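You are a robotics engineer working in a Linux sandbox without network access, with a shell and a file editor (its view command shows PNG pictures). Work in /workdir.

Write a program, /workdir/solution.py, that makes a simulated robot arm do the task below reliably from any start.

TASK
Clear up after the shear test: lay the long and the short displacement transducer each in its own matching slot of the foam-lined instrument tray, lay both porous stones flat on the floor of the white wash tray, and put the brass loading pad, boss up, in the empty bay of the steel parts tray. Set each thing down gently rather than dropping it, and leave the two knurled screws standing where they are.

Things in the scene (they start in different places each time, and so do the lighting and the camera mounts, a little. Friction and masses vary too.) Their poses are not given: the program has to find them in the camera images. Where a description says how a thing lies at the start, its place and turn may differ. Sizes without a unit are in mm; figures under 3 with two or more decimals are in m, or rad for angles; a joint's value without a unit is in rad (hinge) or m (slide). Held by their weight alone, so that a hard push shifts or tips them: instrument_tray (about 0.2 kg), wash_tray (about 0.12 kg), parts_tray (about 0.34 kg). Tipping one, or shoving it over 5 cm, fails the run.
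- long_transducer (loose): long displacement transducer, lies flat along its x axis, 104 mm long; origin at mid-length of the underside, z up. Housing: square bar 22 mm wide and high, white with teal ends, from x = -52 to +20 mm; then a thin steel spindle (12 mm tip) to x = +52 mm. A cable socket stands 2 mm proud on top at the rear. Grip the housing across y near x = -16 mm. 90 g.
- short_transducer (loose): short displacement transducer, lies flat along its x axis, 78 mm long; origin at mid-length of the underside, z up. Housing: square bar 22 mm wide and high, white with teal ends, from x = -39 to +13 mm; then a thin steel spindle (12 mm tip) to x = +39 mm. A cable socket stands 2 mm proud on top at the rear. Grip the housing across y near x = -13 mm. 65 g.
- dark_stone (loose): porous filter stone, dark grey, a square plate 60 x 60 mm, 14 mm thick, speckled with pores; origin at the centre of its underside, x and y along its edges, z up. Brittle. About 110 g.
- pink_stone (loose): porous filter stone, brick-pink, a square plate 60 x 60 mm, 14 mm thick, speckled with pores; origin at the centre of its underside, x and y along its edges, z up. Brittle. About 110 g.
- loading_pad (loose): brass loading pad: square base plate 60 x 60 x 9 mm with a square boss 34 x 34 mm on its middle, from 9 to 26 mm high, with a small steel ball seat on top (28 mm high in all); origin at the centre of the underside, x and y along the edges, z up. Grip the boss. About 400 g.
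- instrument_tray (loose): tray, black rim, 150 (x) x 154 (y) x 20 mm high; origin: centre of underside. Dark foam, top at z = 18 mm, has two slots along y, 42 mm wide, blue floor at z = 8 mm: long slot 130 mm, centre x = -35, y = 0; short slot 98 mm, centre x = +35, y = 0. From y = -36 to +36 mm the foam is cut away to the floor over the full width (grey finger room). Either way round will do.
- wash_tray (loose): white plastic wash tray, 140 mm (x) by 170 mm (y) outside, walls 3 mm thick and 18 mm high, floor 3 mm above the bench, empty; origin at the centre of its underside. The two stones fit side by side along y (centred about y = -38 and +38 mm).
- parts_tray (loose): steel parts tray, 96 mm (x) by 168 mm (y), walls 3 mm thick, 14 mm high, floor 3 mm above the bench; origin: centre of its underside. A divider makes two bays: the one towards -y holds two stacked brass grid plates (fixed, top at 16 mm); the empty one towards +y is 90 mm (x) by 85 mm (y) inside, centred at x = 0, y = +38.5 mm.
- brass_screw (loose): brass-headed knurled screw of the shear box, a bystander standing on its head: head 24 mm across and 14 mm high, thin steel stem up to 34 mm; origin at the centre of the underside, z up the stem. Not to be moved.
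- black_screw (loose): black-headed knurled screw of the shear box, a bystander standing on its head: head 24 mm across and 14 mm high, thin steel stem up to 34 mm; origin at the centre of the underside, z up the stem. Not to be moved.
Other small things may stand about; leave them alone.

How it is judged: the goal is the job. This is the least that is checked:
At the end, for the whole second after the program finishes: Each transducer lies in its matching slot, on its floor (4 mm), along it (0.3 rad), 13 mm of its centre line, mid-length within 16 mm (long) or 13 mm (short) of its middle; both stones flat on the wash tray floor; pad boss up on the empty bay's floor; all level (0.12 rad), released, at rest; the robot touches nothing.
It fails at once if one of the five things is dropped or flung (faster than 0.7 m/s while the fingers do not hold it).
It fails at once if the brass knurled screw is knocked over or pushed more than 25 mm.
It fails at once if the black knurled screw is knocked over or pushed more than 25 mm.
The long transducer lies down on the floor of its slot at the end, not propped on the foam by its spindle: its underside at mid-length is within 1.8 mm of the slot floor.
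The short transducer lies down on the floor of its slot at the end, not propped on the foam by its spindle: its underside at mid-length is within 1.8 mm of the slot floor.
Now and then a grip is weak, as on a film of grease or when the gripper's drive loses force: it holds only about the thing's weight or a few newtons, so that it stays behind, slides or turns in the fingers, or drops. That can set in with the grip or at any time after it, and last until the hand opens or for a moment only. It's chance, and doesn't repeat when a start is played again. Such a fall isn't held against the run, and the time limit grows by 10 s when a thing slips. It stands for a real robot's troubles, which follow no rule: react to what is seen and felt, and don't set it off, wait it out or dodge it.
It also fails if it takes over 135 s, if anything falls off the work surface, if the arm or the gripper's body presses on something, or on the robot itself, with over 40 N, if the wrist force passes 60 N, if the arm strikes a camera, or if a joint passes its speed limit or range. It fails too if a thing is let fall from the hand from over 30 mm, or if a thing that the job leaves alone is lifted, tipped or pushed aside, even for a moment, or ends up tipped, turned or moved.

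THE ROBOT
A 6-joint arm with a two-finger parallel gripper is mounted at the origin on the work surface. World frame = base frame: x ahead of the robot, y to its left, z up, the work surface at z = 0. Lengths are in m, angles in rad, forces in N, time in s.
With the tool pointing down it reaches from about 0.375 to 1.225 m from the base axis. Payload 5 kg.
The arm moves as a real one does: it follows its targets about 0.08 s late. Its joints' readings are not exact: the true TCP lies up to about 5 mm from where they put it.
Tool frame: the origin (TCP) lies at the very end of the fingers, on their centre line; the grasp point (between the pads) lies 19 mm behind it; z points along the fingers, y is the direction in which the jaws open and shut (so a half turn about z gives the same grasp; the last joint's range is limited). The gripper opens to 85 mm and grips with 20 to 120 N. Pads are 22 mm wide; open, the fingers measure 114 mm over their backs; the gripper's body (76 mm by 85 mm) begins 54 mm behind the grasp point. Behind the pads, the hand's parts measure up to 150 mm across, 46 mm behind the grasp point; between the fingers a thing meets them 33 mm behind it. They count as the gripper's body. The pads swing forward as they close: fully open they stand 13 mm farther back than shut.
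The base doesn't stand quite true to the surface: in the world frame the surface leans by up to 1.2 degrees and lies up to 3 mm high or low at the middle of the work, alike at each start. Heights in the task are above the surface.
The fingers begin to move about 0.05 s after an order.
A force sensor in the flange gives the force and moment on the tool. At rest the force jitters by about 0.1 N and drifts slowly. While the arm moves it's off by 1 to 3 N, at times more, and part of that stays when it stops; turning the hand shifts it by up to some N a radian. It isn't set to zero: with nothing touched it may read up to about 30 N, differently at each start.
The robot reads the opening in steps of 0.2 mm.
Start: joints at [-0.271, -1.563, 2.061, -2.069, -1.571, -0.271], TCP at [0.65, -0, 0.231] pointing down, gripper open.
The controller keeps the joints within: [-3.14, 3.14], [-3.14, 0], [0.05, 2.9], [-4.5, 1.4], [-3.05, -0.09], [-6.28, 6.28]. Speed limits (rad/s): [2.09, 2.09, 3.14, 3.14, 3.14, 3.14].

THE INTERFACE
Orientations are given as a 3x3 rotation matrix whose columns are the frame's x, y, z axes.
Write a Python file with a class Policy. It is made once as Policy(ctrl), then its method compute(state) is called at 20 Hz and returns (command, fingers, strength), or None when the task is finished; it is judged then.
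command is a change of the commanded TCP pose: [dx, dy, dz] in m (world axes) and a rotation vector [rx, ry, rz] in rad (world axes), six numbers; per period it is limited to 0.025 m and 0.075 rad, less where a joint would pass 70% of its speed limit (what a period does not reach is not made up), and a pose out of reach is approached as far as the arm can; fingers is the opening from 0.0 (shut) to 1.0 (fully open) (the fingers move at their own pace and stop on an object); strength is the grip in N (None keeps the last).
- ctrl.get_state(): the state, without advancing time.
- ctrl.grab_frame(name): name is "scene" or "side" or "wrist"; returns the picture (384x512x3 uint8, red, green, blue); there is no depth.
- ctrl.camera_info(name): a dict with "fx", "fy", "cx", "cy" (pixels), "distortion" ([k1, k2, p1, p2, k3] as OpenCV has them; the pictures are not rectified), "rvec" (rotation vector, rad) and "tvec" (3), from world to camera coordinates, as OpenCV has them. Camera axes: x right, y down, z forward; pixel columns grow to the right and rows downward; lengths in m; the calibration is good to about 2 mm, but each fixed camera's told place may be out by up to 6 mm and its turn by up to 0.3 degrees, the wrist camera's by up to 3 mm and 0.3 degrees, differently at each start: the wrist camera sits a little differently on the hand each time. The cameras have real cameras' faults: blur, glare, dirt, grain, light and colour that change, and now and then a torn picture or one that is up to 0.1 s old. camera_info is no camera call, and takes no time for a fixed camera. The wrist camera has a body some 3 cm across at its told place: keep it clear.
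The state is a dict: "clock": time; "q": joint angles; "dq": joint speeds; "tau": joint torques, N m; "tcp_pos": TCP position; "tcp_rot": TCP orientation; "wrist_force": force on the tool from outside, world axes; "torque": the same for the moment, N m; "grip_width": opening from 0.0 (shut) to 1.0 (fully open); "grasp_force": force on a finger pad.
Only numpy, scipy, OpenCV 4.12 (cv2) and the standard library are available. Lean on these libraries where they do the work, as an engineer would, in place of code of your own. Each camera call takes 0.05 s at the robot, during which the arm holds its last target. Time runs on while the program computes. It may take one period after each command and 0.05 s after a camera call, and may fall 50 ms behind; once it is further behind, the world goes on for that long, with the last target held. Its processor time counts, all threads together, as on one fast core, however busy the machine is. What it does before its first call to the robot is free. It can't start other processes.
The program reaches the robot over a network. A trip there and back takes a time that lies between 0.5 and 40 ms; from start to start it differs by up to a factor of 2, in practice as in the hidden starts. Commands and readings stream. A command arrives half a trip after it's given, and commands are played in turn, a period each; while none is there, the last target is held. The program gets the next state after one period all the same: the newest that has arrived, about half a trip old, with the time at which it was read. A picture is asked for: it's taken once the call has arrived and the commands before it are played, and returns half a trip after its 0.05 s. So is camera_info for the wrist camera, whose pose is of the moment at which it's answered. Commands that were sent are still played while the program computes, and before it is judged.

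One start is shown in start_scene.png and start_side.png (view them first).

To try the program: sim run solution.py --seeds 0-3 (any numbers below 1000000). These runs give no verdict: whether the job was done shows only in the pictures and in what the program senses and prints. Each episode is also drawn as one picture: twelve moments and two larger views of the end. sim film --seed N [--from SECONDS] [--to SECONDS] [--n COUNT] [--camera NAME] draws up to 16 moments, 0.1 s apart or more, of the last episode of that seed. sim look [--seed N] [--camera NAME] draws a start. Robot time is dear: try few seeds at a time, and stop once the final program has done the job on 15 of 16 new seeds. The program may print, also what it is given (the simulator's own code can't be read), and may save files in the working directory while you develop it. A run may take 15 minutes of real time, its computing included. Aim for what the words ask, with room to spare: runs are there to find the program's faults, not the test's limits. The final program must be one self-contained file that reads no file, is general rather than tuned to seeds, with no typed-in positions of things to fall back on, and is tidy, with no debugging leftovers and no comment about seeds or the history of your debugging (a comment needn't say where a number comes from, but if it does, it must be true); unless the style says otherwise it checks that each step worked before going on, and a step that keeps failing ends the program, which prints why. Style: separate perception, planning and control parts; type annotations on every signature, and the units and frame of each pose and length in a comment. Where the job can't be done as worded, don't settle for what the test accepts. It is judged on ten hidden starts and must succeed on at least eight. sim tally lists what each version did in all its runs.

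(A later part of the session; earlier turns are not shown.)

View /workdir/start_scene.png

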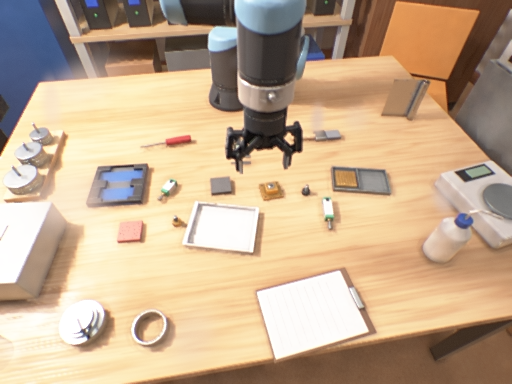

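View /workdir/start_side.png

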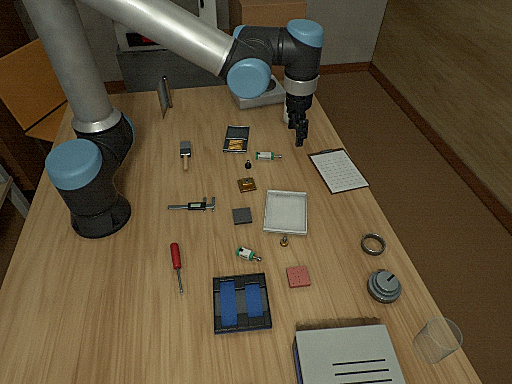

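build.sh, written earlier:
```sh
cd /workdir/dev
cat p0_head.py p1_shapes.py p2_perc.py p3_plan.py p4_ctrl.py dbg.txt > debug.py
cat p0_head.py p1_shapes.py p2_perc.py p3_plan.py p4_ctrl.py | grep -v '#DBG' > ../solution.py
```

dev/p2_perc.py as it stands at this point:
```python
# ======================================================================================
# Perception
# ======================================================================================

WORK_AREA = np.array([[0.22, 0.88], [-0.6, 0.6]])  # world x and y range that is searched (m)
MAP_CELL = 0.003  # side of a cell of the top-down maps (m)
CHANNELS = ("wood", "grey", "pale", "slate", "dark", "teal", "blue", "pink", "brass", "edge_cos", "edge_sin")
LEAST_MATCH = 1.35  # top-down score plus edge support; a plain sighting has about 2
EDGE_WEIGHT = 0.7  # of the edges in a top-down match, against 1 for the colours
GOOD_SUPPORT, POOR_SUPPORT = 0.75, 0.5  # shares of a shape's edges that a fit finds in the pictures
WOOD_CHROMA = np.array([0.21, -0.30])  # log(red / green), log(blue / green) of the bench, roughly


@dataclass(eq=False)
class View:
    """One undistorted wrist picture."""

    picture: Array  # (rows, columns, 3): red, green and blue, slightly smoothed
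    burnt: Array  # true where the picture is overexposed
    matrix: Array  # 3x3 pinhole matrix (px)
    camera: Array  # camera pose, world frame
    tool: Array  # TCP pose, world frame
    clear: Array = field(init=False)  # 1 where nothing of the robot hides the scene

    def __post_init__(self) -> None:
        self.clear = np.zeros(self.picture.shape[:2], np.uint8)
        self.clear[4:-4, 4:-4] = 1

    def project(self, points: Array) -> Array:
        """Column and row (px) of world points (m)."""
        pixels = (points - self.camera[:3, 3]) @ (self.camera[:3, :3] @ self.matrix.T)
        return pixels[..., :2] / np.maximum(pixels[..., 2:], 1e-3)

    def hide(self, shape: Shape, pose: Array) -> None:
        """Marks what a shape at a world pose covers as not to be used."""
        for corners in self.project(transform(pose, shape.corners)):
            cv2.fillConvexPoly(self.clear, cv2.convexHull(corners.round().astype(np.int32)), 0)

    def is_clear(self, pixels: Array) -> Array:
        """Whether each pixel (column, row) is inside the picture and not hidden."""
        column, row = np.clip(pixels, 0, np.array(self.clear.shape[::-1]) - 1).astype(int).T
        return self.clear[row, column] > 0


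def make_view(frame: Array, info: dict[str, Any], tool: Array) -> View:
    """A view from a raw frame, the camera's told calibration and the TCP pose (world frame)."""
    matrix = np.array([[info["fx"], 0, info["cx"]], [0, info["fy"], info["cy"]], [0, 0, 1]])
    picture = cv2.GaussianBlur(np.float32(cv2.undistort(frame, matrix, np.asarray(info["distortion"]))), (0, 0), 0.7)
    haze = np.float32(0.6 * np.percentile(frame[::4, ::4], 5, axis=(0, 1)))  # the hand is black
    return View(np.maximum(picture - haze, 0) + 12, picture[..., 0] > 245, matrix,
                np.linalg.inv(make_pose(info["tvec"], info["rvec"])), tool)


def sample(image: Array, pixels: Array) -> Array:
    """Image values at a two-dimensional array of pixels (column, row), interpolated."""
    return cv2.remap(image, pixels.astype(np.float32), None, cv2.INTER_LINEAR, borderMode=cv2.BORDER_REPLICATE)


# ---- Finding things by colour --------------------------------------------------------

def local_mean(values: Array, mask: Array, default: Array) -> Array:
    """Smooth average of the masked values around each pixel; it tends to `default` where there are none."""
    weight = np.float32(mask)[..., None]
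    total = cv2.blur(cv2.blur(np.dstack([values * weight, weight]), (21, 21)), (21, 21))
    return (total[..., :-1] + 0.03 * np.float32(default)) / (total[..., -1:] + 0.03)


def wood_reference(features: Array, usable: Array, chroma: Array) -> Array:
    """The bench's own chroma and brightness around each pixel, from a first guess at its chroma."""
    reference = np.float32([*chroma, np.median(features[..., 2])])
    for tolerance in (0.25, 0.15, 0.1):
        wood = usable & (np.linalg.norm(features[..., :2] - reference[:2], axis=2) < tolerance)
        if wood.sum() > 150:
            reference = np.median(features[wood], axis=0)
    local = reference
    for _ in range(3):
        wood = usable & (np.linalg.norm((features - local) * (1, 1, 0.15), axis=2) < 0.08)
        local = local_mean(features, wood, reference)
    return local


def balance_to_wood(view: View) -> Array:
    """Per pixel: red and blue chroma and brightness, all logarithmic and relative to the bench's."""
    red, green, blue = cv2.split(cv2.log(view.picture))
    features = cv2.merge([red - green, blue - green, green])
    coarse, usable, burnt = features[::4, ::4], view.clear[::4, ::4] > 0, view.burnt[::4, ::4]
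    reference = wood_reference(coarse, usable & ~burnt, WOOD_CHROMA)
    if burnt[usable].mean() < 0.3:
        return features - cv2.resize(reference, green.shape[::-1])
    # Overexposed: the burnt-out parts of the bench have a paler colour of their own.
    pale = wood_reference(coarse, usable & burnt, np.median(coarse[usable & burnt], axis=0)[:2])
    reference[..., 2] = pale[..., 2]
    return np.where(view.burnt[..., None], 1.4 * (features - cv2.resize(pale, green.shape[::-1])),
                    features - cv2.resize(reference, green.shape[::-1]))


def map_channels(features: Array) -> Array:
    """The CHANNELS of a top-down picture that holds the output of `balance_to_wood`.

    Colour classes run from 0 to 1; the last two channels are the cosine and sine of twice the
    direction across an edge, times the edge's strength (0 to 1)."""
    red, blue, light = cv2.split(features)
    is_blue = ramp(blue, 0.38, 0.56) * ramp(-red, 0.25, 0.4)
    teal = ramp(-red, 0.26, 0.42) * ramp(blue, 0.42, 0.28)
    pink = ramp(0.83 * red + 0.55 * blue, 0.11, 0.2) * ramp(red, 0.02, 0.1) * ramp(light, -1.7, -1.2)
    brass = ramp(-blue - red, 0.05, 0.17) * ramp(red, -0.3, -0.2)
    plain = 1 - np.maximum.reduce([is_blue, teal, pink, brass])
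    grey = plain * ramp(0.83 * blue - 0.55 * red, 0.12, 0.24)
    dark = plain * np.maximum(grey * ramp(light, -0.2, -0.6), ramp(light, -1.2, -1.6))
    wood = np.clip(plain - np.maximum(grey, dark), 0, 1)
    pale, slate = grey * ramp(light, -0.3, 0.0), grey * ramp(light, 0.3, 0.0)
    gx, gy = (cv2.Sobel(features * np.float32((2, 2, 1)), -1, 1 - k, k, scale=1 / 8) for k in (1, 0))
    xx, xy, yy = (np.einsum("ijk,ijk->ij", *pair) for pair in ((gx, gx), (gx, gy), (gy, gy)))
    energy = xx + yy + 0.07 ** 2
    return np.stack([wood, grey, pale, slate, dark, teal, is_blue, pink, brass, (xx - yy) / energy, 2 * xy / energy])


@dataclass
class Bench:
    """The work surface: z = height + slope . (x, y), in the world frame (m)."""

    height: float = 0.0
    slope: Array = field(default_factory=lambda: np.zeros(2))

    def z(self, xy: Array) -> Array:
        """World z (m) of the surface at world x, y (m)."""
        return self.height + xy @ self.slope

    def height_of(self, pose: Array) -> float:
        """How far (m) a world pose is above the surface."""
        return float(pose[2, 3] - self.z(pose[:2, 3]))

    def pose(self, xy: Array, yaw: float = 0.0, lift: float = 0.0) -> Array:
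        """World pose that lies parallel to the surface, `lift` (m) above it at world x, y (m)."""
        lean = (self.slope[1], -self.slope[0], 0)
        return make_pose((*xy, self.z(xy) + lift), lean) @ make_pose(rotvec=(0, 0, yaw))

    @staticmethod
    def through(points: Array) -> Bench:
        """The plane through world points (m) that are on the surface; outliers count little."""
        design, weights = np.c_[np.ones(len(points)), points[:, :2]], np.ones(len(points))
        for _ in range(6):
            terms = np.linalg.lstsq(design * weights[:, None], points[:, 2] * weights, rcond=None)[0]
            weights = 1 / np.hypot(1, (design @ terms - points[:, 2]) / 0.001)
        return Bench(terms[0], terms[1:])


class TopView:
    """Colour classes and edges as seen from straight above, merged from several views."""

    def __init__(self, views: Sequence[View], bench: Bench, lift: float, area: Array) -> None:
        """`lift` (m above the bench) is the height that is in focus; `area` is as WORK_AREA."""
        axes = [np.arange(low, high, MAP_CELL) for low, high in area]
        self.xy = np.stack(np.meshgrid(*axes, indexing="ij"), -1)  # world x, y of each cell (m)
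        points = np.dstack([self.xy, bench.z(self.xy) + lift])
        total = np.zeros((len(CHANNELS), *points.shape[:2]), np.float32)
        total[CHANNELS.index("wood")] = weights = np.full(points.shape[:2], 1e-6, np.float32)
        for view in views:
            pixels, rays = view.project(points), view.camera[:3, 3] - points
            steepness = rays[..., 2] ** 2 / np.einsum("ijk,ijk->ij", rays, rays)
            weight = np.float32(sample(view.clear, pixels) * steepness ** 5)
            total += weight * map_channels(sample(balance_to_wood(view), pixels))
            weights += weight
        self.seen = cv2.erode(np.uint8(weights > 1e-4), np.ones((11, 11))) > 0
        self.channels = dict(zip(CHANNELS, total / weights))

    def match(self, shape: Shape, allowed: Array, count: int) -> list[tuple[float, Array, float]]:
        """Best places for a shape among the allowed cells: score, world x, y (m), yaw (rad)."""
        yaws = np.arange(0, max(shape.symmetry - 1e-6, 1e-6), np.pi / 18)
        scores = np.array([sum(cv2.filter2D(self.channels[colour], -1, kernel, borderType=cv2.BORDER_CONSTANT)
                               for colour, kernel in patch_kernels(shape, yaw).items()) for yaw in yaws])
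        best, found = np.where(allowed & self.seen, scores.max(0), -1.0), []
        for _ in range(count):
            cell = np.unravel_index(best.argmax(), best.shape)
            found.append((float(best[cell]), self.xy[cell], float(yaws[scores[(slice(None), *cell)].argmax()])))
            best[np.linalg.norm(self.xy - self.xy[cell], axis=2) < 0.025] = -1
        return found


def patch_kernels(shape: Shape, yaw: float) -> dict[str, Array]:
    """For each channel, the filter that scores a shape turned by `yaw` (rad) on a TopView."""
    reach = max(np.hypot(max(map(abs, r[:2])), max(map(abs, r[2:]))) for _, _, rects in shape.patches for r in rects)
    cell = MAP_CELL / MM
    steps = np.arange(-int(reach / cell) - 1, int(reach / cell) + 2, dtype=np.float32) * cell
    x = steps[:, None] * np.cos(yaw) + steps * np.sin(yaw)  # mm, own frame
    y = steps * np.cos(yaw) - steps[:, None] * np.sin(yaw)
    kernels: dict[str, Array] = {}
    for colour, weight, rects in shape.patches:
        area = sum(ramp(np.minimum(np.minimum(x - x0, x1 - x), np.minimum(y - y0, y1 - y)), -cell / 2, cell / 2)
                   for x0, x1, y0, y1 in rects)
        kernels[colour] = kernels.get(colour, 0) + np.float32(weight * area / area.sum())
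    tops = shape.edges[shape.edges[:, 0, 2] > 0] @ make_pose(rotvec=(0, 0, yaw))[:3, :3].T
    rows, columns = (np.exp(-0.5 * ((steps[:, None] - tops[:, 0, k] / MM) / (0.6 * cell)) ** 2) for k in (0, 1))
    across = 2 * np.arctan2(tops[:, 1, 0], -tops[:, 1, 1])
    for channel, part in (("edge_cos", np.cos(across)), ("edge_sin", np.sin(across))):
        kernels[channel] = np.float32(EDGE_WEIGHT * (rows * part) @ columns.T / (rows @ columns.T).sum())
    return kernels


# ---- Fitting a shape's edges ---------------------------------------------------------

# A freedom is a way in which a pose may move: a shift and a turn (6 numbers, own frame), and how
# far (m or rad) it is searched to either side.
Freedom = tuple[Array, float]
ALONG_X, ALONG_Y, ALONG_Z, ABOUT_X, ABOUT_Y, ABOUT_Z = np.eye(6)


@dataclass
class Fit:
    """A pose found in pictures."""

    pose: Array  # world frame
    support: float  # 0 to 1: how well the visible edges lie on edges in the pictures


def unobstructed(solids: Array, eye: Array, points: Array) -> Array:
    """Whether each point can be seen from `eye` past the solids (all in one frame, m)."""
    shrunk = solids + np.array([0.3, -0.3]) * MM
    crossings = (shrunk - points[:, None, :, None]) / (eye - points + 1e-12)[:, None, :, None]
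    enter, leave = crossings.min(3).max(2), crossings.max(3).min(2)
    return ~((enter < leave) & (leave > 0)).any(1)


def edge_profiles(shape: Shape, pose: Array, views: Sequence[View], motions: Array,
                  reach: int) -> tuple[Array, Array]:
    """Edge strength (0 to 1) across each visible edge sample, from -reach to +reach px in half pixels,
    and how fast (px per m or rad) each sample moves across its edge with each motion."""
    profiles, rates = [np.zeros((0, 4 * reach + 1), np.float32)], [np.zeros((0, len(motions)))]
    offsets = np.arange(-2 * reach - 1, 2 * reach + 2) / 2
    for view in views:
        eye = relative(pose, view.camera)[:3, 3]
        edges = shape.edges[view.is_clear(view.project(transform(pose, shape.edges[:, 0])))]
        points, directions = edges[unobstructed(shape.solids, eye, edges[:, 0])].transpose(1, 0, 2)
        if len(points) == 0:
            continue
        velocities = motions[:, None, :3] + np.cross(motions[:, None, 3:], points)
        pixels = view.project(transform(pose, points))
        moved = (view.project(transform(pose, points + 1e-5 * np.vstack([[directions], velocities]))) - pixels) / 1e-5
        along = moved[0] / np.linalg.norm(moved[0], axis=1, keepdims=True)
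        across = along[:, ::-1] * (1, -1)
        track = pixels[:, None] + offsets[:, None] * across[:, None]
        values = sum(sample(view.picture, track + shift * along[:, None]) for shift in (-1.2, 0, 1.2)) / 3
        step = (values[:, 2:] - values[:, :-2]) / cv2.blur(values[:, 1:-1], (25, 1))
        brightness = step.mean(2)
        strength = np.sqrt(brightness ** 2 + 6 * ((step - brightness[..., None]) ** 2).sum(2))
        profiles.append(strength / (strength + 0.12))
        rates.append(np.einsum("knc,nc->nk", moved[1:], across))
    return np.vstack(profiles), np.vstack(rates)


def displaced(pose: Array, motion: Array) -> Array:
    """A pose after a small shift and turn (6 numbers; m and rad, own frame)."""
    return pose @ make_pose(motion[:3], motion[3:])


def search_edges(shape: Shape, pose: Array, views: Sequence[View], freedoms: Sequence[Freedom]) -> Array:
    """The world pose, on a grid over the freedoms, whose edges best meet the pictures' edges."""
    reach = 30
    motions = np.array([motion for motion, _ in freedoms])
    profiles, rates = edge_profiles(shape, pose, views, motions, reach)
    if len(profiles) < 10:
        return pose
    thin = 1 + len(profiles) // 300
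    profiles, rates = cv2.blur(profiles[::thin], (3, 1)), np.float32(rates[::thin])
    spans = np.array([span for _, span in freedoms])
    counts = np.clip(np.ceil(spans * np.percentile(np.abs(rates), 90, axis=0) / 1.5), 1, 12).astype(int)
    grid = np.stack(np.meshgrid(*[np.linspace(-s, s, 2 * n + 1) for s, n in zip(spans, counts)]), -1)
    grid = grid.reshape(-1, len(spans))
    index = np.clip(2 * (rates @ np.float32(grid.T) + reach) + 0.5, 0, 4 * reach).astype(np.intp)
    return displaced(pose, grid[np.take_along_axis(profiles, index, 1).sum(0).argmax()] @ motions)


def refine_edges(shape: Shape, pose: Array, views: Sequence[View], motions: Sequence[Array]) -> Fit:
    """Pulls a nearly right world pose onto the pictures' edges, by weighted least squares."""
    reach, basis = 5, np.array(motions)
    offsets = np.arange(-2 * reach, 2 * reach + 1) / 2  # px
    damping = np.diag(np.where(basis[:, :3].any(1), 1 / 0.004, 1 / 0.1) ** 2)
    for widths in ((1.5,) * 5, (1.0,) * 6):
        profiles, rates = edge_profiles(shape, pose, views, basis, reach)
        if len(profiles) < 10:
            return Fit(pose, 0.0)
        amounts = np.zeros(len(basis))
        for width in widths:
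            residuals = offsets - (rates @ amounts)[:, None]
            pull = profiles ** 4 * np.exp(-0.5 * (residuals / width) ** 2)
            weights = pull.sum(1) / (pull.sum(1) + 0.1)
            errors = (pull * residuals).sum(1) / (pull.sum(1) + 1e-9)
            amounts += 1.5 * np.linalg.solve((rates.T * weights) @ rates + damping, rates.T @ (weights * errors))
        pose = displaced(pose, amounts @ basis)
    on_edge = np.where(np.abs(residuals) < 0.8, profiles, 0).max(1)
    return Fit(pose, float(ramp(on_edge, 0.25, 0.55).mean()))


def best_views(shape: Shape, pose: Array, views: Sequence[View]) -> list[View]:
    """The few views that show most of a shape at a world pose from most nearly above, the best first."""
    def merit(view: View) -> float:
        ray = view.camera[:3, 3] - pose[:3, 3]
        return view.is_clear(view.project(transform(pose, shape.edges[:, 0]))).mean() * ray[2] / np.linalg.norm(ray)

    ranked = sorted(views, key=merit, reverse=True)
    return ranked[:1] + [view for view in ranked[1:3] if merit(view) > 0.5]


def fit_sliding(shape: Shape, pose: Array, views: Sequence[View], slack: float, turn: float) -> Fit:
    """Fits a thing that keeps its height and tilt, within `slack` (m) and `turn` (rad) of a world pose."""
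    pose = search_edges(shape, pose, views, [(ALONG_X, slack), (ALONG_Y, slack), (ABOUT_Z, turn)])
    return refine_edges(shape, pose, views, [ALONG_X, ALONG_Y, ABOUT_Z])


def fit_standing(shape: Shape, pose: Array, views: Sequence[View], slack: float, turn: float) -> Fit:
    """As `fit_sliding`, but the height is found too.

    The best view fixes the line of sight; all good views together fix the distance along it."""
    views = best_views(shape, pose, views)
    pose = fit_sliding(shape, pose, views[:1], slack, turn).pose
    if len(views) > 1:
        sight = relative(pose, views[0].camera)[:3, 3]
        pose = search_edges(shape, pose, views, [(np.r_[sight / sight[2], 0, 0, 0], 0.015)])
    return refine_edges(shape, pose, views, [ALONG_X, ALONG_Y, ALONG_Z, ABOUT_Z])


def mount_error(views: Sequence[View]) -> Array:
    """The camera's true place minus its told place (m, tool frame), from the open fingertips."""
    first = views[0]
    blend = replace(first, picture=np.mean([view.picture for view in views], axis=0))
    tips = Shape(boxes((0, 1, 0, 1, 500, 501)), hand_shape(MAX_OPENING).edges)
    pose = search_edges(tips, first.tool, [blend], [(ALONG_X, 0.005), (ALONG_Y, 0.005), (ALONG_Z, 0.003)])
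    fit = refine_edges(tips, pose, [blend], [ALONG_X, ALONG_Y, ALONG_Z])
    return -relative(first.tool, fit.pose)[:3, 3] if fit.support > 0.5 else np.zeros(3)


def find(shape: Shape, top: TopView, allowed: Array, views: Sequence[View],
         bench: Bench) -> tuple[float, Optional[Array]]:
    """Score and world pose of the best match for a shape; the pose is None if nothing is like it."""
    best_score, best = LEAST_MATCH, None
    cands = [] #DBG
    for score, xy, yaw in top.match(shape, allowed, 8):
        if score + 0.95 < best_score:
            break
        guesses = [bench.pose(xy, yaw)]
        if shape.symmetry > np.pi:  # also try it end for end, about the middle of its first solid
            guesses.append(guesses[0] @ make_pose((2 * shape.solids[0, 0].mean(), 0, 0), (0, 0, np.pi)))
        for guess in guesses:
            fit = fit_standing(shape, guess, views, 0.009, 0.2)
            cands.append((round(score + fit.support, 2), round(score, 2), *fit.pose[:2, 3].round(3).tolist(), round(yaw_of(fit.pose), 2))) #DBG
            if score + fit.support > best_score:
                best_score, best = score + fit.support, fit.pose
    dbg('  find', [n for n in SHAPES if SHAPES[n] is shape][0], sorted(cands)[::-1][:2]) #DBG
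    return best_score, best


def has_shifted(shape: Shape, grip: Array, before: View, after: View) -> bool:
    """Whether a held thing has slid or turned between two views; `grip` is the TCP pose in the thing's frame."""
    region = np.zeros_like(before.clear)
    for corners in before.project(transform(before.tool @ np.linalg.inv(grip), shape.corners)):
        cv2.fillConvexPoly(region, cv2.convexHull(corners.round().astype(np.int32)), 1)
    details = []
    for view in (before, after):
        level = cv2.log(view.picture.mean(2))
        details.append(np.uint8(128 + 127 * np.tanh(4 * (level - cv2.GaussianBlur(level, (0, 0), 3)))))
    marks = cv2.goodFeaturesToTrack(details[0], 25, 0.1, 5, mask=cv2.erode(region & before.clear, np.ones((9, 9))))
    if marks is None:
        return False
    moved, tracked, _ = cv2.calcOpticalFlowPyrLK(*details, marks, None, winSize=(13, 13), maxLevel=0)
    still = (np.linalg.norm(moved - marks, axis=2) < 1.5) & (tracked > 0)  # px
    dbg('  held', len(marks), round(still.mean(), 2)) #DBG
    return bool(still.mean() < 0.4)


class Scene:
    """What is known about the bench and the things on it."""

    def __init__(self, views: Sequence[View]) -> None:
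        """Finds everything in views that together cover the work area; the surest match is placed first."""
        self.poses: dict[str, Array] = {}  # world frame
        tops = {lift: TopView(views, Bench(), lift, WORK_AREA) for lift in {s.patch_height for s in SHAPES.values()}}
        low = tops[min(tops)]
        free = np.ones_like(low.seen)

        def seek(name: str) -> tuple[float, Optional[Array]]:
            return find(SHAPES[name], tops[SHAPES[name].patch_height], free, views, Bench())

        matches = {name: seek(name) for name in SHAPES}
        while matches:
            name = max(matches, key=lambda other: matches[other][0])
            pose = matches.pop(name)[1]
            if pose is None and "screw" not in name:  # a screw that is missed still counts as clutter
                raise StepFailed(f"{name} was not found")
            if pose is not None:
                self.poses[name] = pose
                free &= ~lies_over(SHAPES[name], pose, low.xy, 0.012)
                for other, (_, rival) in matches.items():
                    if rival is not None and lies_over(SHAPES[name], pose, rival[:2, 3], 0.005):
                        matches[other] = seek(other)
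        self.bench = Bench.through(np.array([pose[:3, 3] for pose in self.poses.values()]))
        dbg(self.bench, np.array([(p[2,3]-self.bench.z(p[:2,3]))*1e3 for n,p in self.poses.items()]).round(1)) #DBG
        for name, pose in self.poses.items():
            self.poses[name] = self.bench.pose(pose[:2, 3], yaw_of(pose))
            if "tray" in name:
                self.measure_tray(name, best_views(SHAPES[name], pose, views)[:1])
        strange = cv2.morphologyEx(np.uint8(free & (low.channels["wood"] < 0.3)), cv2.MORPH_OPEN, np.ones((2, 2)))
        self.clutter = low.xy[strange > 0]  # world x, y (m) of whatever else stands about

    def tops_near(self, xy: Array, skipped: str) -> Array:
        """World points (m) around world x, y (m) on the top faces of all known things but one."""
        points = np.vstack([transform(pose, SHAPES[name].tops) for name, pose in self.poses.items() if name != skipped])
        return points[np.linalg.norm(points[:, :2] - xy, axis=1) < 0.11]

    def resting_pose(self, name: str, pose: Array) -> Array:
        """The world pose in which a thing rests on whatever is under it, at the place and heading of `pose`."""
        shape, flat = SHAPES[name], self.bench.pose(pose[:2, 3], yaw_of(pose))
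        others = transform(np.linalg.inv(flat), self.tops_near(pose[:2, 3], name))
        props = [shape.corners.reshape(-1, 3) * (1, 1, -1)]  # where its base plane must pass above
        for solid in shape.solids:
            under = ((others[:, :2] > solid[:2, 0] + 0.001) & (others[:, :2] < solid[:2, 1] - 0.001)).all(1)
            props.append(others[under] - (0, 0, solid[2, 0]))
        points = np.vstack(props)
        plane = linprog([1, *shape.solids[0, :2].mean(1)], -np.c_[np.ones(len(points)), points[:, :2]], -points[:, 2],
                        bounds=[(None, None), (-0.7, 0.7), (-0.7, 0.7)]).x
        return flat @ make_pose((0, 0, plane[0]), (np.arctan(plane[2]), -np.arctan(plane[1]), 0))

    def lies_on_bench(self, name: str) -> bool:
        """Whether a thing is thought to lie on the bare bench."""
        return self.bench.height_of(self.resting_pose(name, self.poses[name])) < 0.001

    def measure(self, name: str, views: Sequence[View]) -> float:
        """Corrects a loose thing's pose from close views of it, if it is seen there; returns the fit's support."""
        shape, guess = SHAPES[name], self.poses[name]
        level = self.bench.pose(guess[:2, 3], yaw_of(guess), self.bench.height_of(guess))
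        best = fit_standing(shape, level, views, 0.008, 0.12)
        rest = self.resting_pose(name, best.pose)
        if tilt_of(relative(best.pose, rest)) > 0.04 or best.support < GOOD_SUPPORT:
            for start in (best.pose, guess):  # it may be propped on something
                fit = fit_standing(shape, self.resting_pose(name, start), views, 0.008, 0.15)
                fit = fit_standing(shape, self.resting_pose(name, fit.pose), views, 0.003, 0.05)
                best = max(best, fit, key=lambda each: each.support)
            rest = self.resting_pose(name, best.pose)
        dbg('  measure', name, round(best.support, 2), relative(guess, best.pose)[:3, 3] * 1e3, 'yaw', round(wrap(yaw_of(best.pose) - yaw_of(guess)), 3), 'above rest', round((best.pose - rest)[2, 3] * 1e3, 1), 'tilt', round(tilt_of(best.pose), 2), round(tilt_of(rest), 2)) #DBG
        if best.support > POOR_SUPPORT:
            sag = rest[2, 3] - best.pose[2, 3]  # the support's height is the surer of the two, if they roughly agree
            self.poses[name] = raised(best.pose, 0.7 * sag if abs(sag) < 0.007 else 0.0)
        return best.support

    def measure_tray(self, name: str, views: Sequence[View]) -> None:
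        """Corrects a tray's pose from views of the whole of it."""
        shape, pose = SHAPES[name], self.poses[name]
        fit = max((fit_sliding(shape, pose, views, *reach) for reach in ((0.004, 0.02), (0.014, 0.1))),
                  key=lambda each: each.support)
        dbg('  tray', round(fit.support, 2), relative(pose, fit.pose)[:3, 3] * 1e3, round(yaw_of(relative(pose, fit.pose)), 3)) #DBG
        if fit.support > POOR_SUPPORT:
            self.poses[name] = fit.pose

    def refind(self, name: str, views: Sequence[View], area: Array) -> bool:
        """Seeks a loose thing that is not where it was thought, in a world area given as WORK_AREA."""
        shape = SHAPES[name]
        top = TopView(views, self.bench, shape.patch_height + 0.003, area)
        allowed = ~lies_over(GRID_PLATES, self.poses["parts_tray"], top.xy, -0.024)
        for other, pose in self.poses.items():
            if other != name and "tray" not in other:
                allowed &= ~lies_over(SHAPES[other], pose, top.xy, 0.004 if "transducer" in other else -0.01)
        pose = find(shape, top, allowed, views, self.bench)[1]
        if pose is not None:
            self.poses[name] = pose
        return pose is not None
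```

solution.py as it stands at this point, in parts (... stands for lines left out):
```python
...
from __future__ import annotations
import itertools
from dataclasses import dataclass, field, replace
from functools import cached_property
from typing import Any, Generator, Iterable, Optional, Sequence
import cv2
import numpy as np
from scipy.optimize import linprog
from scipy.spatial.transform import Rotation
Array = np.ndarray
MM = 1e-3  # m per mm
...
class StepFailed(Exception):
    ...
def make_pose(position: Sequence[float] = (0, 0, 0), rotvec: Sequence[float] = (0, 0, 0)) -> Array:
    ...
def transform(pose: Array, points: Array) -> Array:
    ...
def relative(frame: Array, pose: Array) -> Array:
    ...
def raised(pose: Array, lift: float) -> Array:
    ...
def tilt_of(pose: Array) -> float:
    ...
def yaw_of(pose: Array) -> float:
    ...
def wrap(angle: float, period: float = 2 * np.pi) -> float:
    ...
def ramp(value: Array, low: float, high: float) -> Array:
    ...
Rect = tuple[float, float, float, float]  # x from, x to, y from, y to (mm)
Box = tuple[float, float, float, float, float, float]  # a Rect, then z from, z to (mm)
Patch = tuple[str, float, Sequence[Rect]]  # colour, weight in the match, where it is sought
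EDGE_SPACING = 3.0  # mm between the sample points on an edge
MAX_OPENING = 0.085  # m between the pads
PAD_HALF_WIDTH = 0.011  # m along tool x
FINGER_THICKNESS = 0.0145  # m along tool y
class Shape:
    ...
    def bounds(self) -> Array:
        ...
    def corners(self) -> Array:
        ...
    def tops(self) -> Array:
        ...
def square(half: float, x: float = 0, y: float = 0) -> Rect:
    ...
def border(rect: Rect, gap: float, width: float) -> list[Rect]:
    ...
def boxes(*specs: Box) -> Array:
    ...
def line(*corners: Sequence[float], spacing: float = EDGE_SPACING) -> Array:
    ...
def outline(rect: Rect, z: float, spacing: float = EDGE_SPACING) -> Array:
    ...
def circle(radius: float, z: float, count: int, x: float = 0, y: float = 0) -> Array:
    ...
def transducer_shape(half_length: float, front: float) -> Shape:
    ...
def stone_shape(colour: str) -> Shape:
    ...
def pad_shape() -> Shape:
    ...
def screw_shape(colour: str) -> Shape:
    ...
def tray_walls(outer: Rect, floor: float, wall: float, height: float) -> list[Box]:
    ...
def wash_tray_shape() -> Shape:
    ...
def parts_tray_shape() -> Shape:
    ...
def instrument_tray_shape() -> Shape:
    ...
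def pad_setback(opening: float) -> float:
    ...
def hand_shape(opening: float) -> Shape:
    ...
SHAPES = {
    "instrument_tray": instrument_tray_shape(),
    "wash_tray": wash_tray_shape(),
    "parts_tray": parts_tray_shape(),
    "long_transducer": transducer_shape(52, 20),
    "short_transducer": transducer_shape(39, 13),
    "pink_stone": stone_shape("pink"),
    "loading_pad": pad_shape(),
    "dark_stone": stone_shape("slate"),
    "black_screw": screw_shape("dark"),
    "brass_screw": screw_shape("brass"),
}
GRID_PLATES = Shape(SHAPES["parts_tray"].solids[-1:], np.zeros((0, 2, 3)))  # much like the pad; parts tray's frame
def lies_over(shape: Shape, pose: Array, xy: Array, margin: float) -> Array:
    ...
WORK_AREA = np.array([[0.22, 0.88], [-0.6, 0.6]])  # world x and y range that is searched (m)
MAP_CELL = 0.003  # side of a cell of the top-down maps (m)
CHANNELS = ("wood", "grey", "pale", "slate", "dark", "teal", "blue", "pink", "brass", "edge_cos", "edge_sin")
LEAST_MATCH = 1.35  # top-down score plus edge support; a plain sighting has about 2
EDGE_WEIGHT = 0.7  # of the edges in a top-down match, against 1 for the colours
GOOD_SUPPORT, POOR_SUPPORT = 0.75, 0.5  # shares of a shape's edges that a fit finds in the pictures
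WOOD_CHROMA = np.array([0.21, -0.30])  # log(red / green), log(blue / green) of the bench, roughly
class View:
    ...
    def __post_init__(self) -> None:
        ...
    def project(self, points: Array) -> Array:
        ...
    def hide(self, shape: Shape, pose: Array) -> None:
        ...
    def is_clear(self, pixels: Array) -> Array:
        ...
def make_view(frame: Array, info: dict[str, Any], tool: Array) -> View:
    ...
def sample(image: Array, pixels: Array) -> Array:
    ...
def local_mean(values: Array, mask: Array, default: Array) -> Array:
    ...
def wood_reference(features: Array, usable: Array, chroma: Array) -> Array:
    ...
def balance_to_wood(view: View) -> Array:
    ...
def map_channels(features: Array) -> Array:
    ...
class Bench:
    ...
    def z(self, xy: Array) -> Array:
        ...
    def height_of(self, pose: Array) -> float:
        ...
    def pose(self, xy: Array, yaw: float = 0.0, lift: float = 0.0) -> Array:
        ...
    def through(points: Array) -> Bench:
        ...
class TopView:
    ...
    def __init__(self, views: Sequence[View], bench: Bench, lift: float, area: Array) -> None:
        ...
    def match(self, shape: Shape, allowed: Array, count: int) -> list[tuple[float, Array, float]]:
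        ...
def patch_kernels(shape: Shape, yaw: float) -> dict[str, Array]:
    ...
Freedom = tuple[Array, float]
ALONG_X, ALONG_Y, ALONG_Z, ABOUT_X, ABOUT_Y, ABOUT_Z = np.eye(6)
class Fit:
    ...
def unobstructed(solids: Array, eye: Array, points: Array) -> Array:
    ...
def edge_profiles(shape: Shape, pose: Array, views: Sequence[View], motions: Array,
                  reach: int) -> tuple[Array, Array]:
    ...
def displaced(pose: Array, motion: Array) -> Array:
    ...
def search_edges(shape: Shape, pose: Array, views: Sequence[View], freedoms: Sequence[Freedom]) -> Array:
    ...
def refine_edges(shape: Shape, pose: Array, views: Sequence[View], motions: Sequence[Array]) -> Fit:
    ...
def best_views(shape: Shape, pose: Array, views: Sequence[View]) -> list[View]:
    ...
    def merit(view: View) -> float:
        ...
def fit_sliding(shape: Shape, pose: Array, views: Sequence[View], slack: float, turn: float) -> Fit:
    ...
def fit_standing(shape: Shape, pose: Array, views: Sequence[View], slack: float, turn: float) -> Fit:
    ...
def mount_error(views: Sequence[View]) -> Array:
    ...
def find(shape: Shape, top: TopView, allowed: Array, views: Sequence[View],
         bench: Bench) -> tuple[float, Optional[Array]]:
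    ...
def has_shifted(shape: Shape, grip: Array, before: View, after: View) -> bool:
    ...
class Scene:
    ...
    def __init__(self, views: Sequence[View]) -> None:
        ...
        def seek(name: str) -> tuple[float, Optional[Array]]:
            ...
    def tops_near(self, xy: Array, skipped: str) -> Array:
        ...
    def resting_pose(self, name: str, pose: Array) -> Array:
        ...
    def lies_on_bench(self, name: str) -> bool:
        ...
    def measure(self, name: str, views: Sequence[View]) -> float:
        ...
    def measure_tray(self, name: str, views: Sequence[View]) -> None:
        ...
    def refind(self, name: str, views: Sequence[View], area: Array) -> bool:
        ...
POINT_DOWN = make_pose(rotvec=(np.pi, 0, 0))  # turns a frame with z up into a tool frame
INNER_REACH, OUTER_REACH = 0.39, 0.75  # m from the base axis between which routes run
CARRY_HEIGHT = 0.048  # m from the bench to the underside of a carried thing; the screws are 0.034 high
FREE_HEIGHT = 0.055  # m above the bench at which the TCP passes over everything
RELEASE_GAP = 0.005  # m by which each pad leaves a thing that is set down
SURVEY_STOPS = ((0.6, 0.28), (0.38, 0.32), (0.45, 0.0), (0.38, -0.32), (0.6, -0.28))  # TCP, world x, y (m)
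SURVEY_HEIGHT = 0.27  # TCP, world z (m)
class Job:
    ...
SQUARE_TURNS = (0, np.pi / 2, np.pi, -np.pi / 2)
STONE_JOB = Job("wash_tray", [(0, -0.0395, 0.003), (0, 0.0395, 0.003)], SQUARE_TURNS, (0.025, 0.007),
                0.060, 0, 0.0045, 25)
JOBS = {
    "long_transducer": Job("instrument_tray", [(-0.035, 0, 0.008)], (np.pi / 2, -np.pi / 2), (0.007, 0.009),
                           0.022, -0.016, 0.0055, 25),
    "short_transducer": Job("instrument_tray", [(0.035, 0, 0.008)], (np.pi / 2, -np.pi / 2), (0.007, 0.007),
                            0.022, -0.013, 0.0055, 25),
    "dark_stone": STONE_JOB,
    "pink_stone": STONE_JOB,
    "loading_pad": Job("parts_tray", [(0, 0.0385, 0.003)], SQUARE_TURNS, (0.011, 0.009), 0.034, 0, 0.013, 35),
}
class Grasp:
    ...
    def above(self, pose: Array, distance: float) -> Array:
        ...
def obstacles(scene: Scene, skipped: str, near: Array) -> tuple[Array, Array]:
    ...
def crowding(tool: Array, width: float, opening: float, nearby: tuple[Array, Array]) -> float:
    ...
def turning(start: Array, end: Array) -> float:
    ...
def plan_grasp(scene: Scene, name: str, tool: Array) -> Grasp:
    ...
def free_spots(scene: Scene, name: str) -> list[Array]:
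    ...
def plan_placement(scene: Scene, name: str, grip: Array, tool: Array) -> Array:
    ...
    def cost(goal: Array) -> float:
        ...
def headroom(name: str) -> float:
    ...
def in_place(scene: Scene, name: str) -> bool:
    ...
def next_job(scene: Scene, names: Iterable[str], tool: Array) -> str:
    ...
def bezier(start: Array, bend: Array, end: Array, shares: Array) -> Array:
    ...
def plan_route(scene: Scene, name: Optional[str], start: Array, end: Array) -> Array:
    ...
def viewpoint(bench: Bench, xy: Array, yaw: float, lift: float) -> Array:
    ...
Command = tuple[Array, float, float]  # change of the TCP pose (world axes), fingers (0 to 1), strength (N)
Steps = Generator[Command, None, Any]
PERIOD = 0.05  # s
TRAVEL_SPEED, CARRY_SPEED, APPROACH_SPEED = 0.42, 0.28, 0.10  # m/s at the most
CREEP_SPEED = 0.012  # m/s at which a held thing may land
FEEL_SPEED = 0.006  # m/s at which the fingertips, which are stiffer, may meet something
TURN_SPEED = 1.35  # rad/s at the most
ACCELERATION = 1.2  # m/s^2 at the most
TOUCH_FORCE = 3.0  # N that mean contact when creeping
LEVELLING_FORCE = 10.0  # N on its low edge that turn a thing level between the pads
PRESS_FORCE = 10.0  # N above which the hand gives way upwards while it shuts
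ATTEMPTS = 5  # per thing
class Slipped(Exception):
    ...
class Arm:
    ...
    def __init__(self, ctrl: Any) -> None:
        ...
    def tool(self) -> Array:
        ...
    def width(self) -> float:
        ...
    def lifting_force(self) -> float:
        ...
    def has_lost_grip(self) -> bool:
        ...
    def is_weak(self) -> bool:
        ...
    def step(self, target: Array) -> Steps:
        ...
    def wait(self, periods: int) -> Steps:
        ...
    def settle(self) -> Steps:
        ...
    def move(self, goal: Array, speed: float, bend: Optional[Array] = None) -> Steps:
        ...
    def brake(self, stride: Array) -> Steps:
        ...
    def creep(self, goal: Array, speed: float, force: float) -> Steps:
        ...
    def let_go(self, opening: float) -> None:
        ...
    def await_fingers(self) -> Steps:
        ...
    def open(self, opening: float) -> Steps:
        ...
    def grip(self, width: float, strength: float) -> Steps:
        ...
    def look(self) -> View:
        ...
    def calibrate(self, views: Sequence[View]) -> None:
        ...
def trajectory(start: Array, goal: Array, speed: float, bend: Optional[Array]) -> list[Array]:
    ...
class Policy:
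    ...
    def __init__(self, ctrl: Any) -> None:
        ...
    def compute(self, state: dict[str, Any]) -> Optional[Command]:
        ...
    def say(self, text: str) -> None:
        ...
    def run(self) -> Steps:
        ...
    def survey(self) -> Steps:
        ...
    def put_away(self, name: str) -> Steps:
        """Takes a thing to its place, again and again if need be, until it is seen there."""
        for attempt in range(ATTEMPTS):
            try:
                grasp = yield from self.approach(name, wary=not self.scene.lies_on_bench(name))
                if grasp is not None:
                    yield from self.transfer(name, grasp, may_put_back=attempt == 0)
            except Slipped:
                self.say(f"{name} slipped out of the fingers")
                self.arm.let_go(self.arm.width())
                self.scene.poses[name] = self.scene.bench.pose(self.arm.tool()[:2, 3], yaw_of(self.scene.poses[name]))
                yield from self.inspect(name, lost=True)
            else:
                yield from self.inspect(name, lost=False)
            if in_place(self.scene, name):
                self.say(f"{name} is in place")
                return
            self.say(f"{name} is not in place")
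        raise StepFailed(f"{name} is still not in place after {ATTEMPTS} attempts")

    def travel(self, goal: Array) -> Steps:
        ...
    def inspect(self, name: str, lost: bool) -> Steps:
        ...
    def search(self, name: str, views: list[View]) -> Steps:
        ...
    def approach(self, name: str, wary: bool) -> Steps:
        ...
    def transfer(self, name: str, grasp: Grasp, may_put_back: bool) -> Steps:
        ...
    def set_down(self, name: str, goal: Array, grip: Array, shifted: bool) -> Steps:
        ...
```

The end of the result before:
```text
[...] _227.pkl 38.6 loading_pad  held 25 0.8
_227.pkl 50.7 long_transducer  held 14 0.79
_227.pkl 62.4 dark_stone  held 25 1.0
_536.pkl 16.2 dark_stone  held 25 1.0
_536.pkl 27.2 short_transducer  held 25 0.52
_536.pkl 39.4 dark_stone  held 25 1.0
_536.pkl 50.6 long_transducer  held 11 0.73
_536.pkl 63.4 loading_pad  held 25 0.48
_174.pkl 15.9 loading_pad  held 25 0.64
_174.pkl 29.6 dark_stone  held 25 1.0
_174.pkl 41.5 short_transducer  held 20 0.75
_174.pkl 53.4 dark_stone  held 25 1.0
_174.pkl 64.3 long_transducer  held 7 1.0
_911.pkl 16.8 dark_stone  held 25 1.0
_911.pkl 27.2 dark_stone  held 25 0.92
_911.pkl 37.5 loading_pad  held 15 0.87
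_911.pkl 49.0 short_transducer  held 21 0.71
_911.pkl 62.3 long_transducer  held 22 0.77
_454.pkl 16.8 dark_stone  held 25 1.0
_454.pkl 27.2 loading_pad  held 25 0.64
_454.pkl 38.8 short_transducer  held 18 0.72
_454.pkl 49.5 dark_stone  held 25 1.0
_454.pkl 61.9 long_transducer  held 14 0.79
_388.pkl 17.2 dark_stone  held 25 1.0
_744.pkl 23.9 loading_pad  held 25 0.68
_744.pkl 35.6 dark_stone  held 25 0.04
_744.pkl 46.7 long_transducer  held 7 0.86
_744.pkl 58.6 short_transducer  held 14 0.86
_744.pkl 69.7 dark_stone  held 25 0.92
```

```bash
cd /workdir; sed -i 's/still.mean() < 0.4/still.mean() < 0.3/' dev/p2_perc.py; sh dev/build.sh; cat > dev/summ.py <<'E'
import re,sys
for blk in re.split(r'(?m)^(?=seed \d+:)',open(sys.argv[1]).read())[1:]:
    L=blk.split('\n');print(L[0],re.findall(r"\{.*\}",L[1]))
    g=lambda p:re.findall(p,blk)
    print('  find',g(r'find (\w{3})\w* \[\(([\d.]+)') and ' '.join(a+b for a,b in g(r'find (\w{4})\w* \[\(([\d.]+)')),g(r'Bench.*\) (\[.*\])'))
    print('  meas',' '.join(g(r'measure \w+ ([\d.]+)')),'| rest',' '.join(g(r'above rest (\S+)')))
    print('  set',' '.join(g(r' set (-?[\d.]+)')),'| held',' '.join(g(r'held \d+ (\S+)')),'| cost',' '.join(g(r'grasp ([\d.]+)')))
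    print('  in',' '.join(re.sub(r'\.(\d)\d*',r'.\1',re.sub(' +',' ',x)) for x in g(r'in tray (\[.*\])')))
    for l in L[2:]:
        if (' s  ' in l and 'is in place' not in l) or 'data/' in l or 'cut short' in l or 'Error' in l or 'File' in l: print(l)
E
sim run dev/debug.py --seeds 24,100-106 > dev/out.txt; python3 dev/summ.py dev/out.txt
```

```text
seed 24: ran (115.43 s, 6.0 s of it while the program computed) ["{'wrist_N': 25.98, 'joint_speed': 0.56}"]
  find inst2.42 wash2.41 part2.02 long1.95 shor1.84 pink2.3 load2.04 dark2.46 blac2.07 bras1.81 bras1.63 shor1.94 ['[ 0.2 -0.1 12.9  1.8 -1.4  1.6 -1.   0.4 -0.8 -0.3]']
  meas 0.88 0.81 0.84 0.8 0.99 0.98 0.99 0.97 0.99 0.91 0.95 0.72 0.85 0.74 0.83 0.73 0.84 0.73 0.84 0.74 | rest 0.9 0.6 1.0 0.8 -3.6 -3.0 -3.4 -0.8 -3.6 1.2 0.3 8.8 -0.0 8.4 -0.1 8.3 -0.0 8.3 -0.1 8.3
  set -1.2 -2.5 1.1 -0.6 0.5 0.5 0.5 0.6 | held 0.92 0.92 0.91 0.61 1.0 1.0 0.95 0.95 0.94 0.95 | cost 0.02 0.1 0.03 0.03 0.03 0.02 0.09 0.09 0.09 0.09
  in [ 1.5 -46.7 3.1] [ -0.5 -39.7 3.2] [-105.9 638.3 -0.9 ] [-105.7 638.1 -0.2] [36.7 1.0 8.3] [-0.5 37.4 11.8] [-0.8 37.8 11.4] [-0.8 37.8 11.3] [-0.8 37.9 11.2] [-0.9 37.9 11.2]
      24.0 s  pink_stone is not in place
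      39.5 s  no proper grip on short_transducer: 22 mm, 2 N
      41.5 s  short_transducer is not in place
      46.0 s  short_transducer slipped out of the fingers
      47.5 s  short_transducer is not in place
      71.6 s  dark_stone is not in place
      82.1 s  dark_stone is not in place
      92.7 s  dark_stone is not in place
     103.3 s  dark_stone is not in place
     113.9 s  dark_stone is not in place
     113.9 s  giving up: dark_stone is still not in place after 5 attempts
    data/r_27254_2791_386.pkl
seed 100: ran (70.67 s, 4.72 s of it while the program computed) ["{'wrist_N': 19.53, 'joint_speed': 0.47}"]
  find inst2.21 wash2.33 part2.38 long2.06 shor2.03 pink2.29 load2.01 dark2.48 blac1.75 bras1.8 ['[ 0.3 -0.2  0.5  0.5 -2.2  0.7 -0.2  0.3 -1.1 -2. ]']
  meas 0.97 0.98 0.97 0.72 0.9 0.94 0.91 0.95 0.97 0.96 | rest -2.9 -2.4 -0.0 -0.3 -1.4 -0.3 -0.3 0.1 -2.5 -0.6
  set -0.6 -0.0 0.4 0.6 -0.0 | held 1.0 0.89 1.0 1.0 0.96 0.88 1.0 1.0 1.0 0.75 | cost 0.02 0.02 0.02 0.02 0.02
  in [36.2 -2.7 7.2] [ -1.1 -37.3 2.9] [ 0.5 36.6 2.9] [ 0.2 39.1 3.0] [-34.4 3.2 7.8]
      69.2 s  done: all five things were seen in their places
    data/r_27210_2795_182.pkl
seed 101: ran (80.68 s, 4.76 s of it while the program computed) ["{'wrist_N': 17.76, 'joint_speed': 0.46}"]
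  find inst2.47 wash2.4 part2.52 long2.07 shor1.96 pink2.31 load2.27 dark2.43 blac1.94 bras1.95 ['[ 0.2 -0.5  0.4  0.   0.2  0.9 -0.3  0.3 -0.4 -1.2]']
  meas 0.97 0.99 0.99 1.0 0.98 0.99 0.99 1.0 0.94 0.95 0.98 0.79 | rest -2.1 -0.8 0.6 0.4 -2.9 -3.6 -3.1 -1.4 0.8 -0.6 -1.0 -1.7
  set -0.0 5.9 2.9 -0.6 -0.6 | held 1.0 0.71 1.0 0.04 0.11 1.0 1.0 1.0 0.96 | cost 0.02 0.02 0.02 0.03 0.02 0.02
  in [-34.5 -0.9 7.7] [ 1.4 36.8 3.1] [ -52.6 -548.9 -1.0] [34.8 2.3 7.5] [ 0.8 40.0 2.8] [ -0.3 -39.2 2.4]
      31.4 s  loading_pad has shifted in the fingers
      41.6 s  no proper grip on short_transducer: 22 mm, 1 N
      43.5 s  short_transducer is not in place
      50.9 s  short_transducer has shifted in the fingers
      79.3 s  done: all five things were seen in their places
    data/r_27220_2796_808.pkl
seed 102: ran (81.24 s, 4.94 s of it while the program computed) ["{'wrist_N': 27.82, 'joint_speed': 0.6}"]
  find inst2.37 wash2.31 part2.3 long2.09 shor1.96 pink2.28 load2.04 dark2.47 blac2.1 bras1.79 bras1.63 load2.31 dark2.48 ['[ 0.1  0.3  0.5 -0.2 -0.1 -2.7  0.1  1.6 -0.2 -2. ]']
  meas 0.95 0.97 0.9 0.96 0.99 0.97 0.98 0.97 0.98 0.97 0.98 0.81 0.99 0.99 | rest -3.3 -0.8 -0.1 -0.1 -1.6 -1.9 -1.2 -0.9 0.3 -0.1 0.2 1.4 -3.7 -3.0
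  set -0.6 0.6 0.5 0.5 -0.6 | held 1.0 0.71 1.0 1.0 0.92 1.0 1.0 1.0 0.79 | cost 0.02 0.03 0.02 0.02 0.02 0.02 0.02
  in [-33.4 0.0 7.7] [ 1.1 -38.8 2.9] [ 136.9 -178.6 -0.5] [ 2.0 39.5 2.7] [-39.5 233.1 -0.0] [-0.8 38.9 3.4] [34.9 -0.5 7.1]
      39.9 s  loading_pad slipped out of the fingers
      41.2 s  loading_pad is not in place
      56.8 s  dark_stone slipped out of the fingers
      58.4 s  dark_stone is not in place
      79.8 s  done: all five things were seen in their places
    data/r_27246_2794_343.pkl
seed 103: ran (70.0 s, 4.63 s of it while the program computed) ["{'wrist_N': 30.22, 'joint_speed': 0.54}"]
  find inst2.4 wash2.35 part2.47 long1.94 shor1.89 pink2.35 load2.2 dark2.5 blac1.97 bras1.77 bras1.55 bras1.55 ['[-0.1 -0.1 -0.2 -0.   0.2  0.5 -0.6  0.6  0.5 -0.9]']
  meas 0.96 0.98 0.97 0.92 0.95 0.99 0.97 0.99 0.98 0.99 | rest -0.6 -1.6 0.3 0.2 0.2 0.9 -2.6 -1.0 -2.3 -1.0
  set 0.4 1.2 0.5 -0.6 -0.1 | held 1.0 0.88 1.0 1.0 1.0 1.0 1.0 0.5 1.0 0.93 | cost 0.02 0.02 0.02 0.14 0.02
  in [-0.4 38.5 2.5] [-1.0 38.8 3.0] [ 0.5 -38.5 3.2] [35.7 -0.5 7.7 ] [-35.2 0.1 7.7]
      68.6 s  done: all five things were seen in their places
    data/r_27280_10649_364.pkl
seed 104: ran (75.07 s, 5.01 s of it while the program computed) ["{'wrist_N': 33.68, 'joint_speed': 0.59}"]
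  find inst2.37 wash2.34 part2.43 long1.95 shor1.95 pink2.37 load1.51 dark2.39 blac1.97 bras1.96 load2.23 ['[-2.4 -0.1  0.1  0.3 -0.2 -1.1 -2.   0.9  0.3  1. ]']
  meas 0.84 0.91 0.88 0.67 1.0 1.0 0.98 0.98 0.95 0.94 0.94 0.97 | rest -0.0 0.7 -0.3 0.2 -2.8 -0.8 -1.3 -0.3 -0.7 -1.0 -0.6 0.5
  set -0.0 -0.0 0.6 -0.6 1.5 | held 1.0 1.0 1.0 0.96 0.95 0.84 1.0 0.69 1.0 | cost 0.02 0.03 0.02 0.02 0.02 0.02
  in [ 2.5 38.8 3.2] [ 0.0 -39.8 3.0] [37.4 -0.0 7.7] [-35.5 -3.7 7.8] [-125.9 -183.1 -0.3] [-1.1 37.5 3.1]
      62.0 s  loading_pad slipped out of the fingers
      63.5 s  loading_pad is not in place
      73.7 s  done: all five things were seen in their places
    data/r_27297_11595_476.pkl
seed 105: ran (68.7 s, 4.71 s of it while the program computed) ["{'wrist_N': 21.25, 'joint_speed': 0.51}"]
  find inst2.49 wash2.32 part2.45 long2.11 shor2.04 pink2.33 load2.18 dark2.42 blac2.06 bras2.0 ['[ 1.2  0.1  0.1  1.2 -0.5  2.3 -0.1 -1.1 -0.1 -1. ]']
  meas 1.0 1.0 0.99 0.99 1.0 0.99 0.99 0.9 0.88 1.0 | rest -2.7 -1.0 0.7 -0.1 -2.0 -0.6 0.7 1.6 0.9 1.6
  set -0.1 0.3 -0.1 1.1 1.7 | held 1.0 0.71 1.0 0.76 1.0 1.0 1.0 1.0 1.0 1.0 | cost 0.02 0.02 0.02 0.02 0.02
  in [37.0 -1.5 7.7 ] [ 1.9 37.8 2.9] [-35.0 0.1 7.8] [ -0.5 -41.2 3.4] [-0.6 39.1 3.4]
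      67.3 s  done: all five things were seen in their places
    data/r_27311_14632_786.pkl
seed 106: ran (77.23 s, 4.76 s of it while the program computed) ["{'wrist_N': 24.27, 'joint_speed': 0.49}"]
  find inst2.3 wash2.4 part2.32 long2.06 shor2.0 pink2.34 load2.22 dark2.5 blac2.02 bras1.96 long2.17 ['[-0.   0.1 -0.2 -1.7  0.   0.8  0.  -2.2  1.2 -0.1]']
  meas 0.98 0.98 0.98 0.99 0.94 0.97 1.0 0.99 0.96 0.99 0.96 0.87 | rest -2.3 -3.3 -2.3 -0.3 0.2 0.8 -0.6 1.0 -2.4 -1.3 0.2 0.7
  set -0.0 0.6 0.8 -0.6 0.6 | held 0.92 0.53 1.0 1.0 1.0 0.52 0.96 0.56 0.96 0.96 | cost 0.02 0.02 0.02 0.02 0.02 0.03
  in [ 139.4 -153.4 -0.9] [-33.3 -0.9 7.8] [ -1.8 -39.1 3.2] [ 0.2 36.5 3.2] [34.5 3.2 7.6] [ 0.3 36.2 3.2]
      16.9 s  long_transducer slipped out of the fingers
      18.3 s  long_transducer is not in place
      75.8 s  done: all five things were seen in their places
    data/r_27338_15672_974.pkl
```

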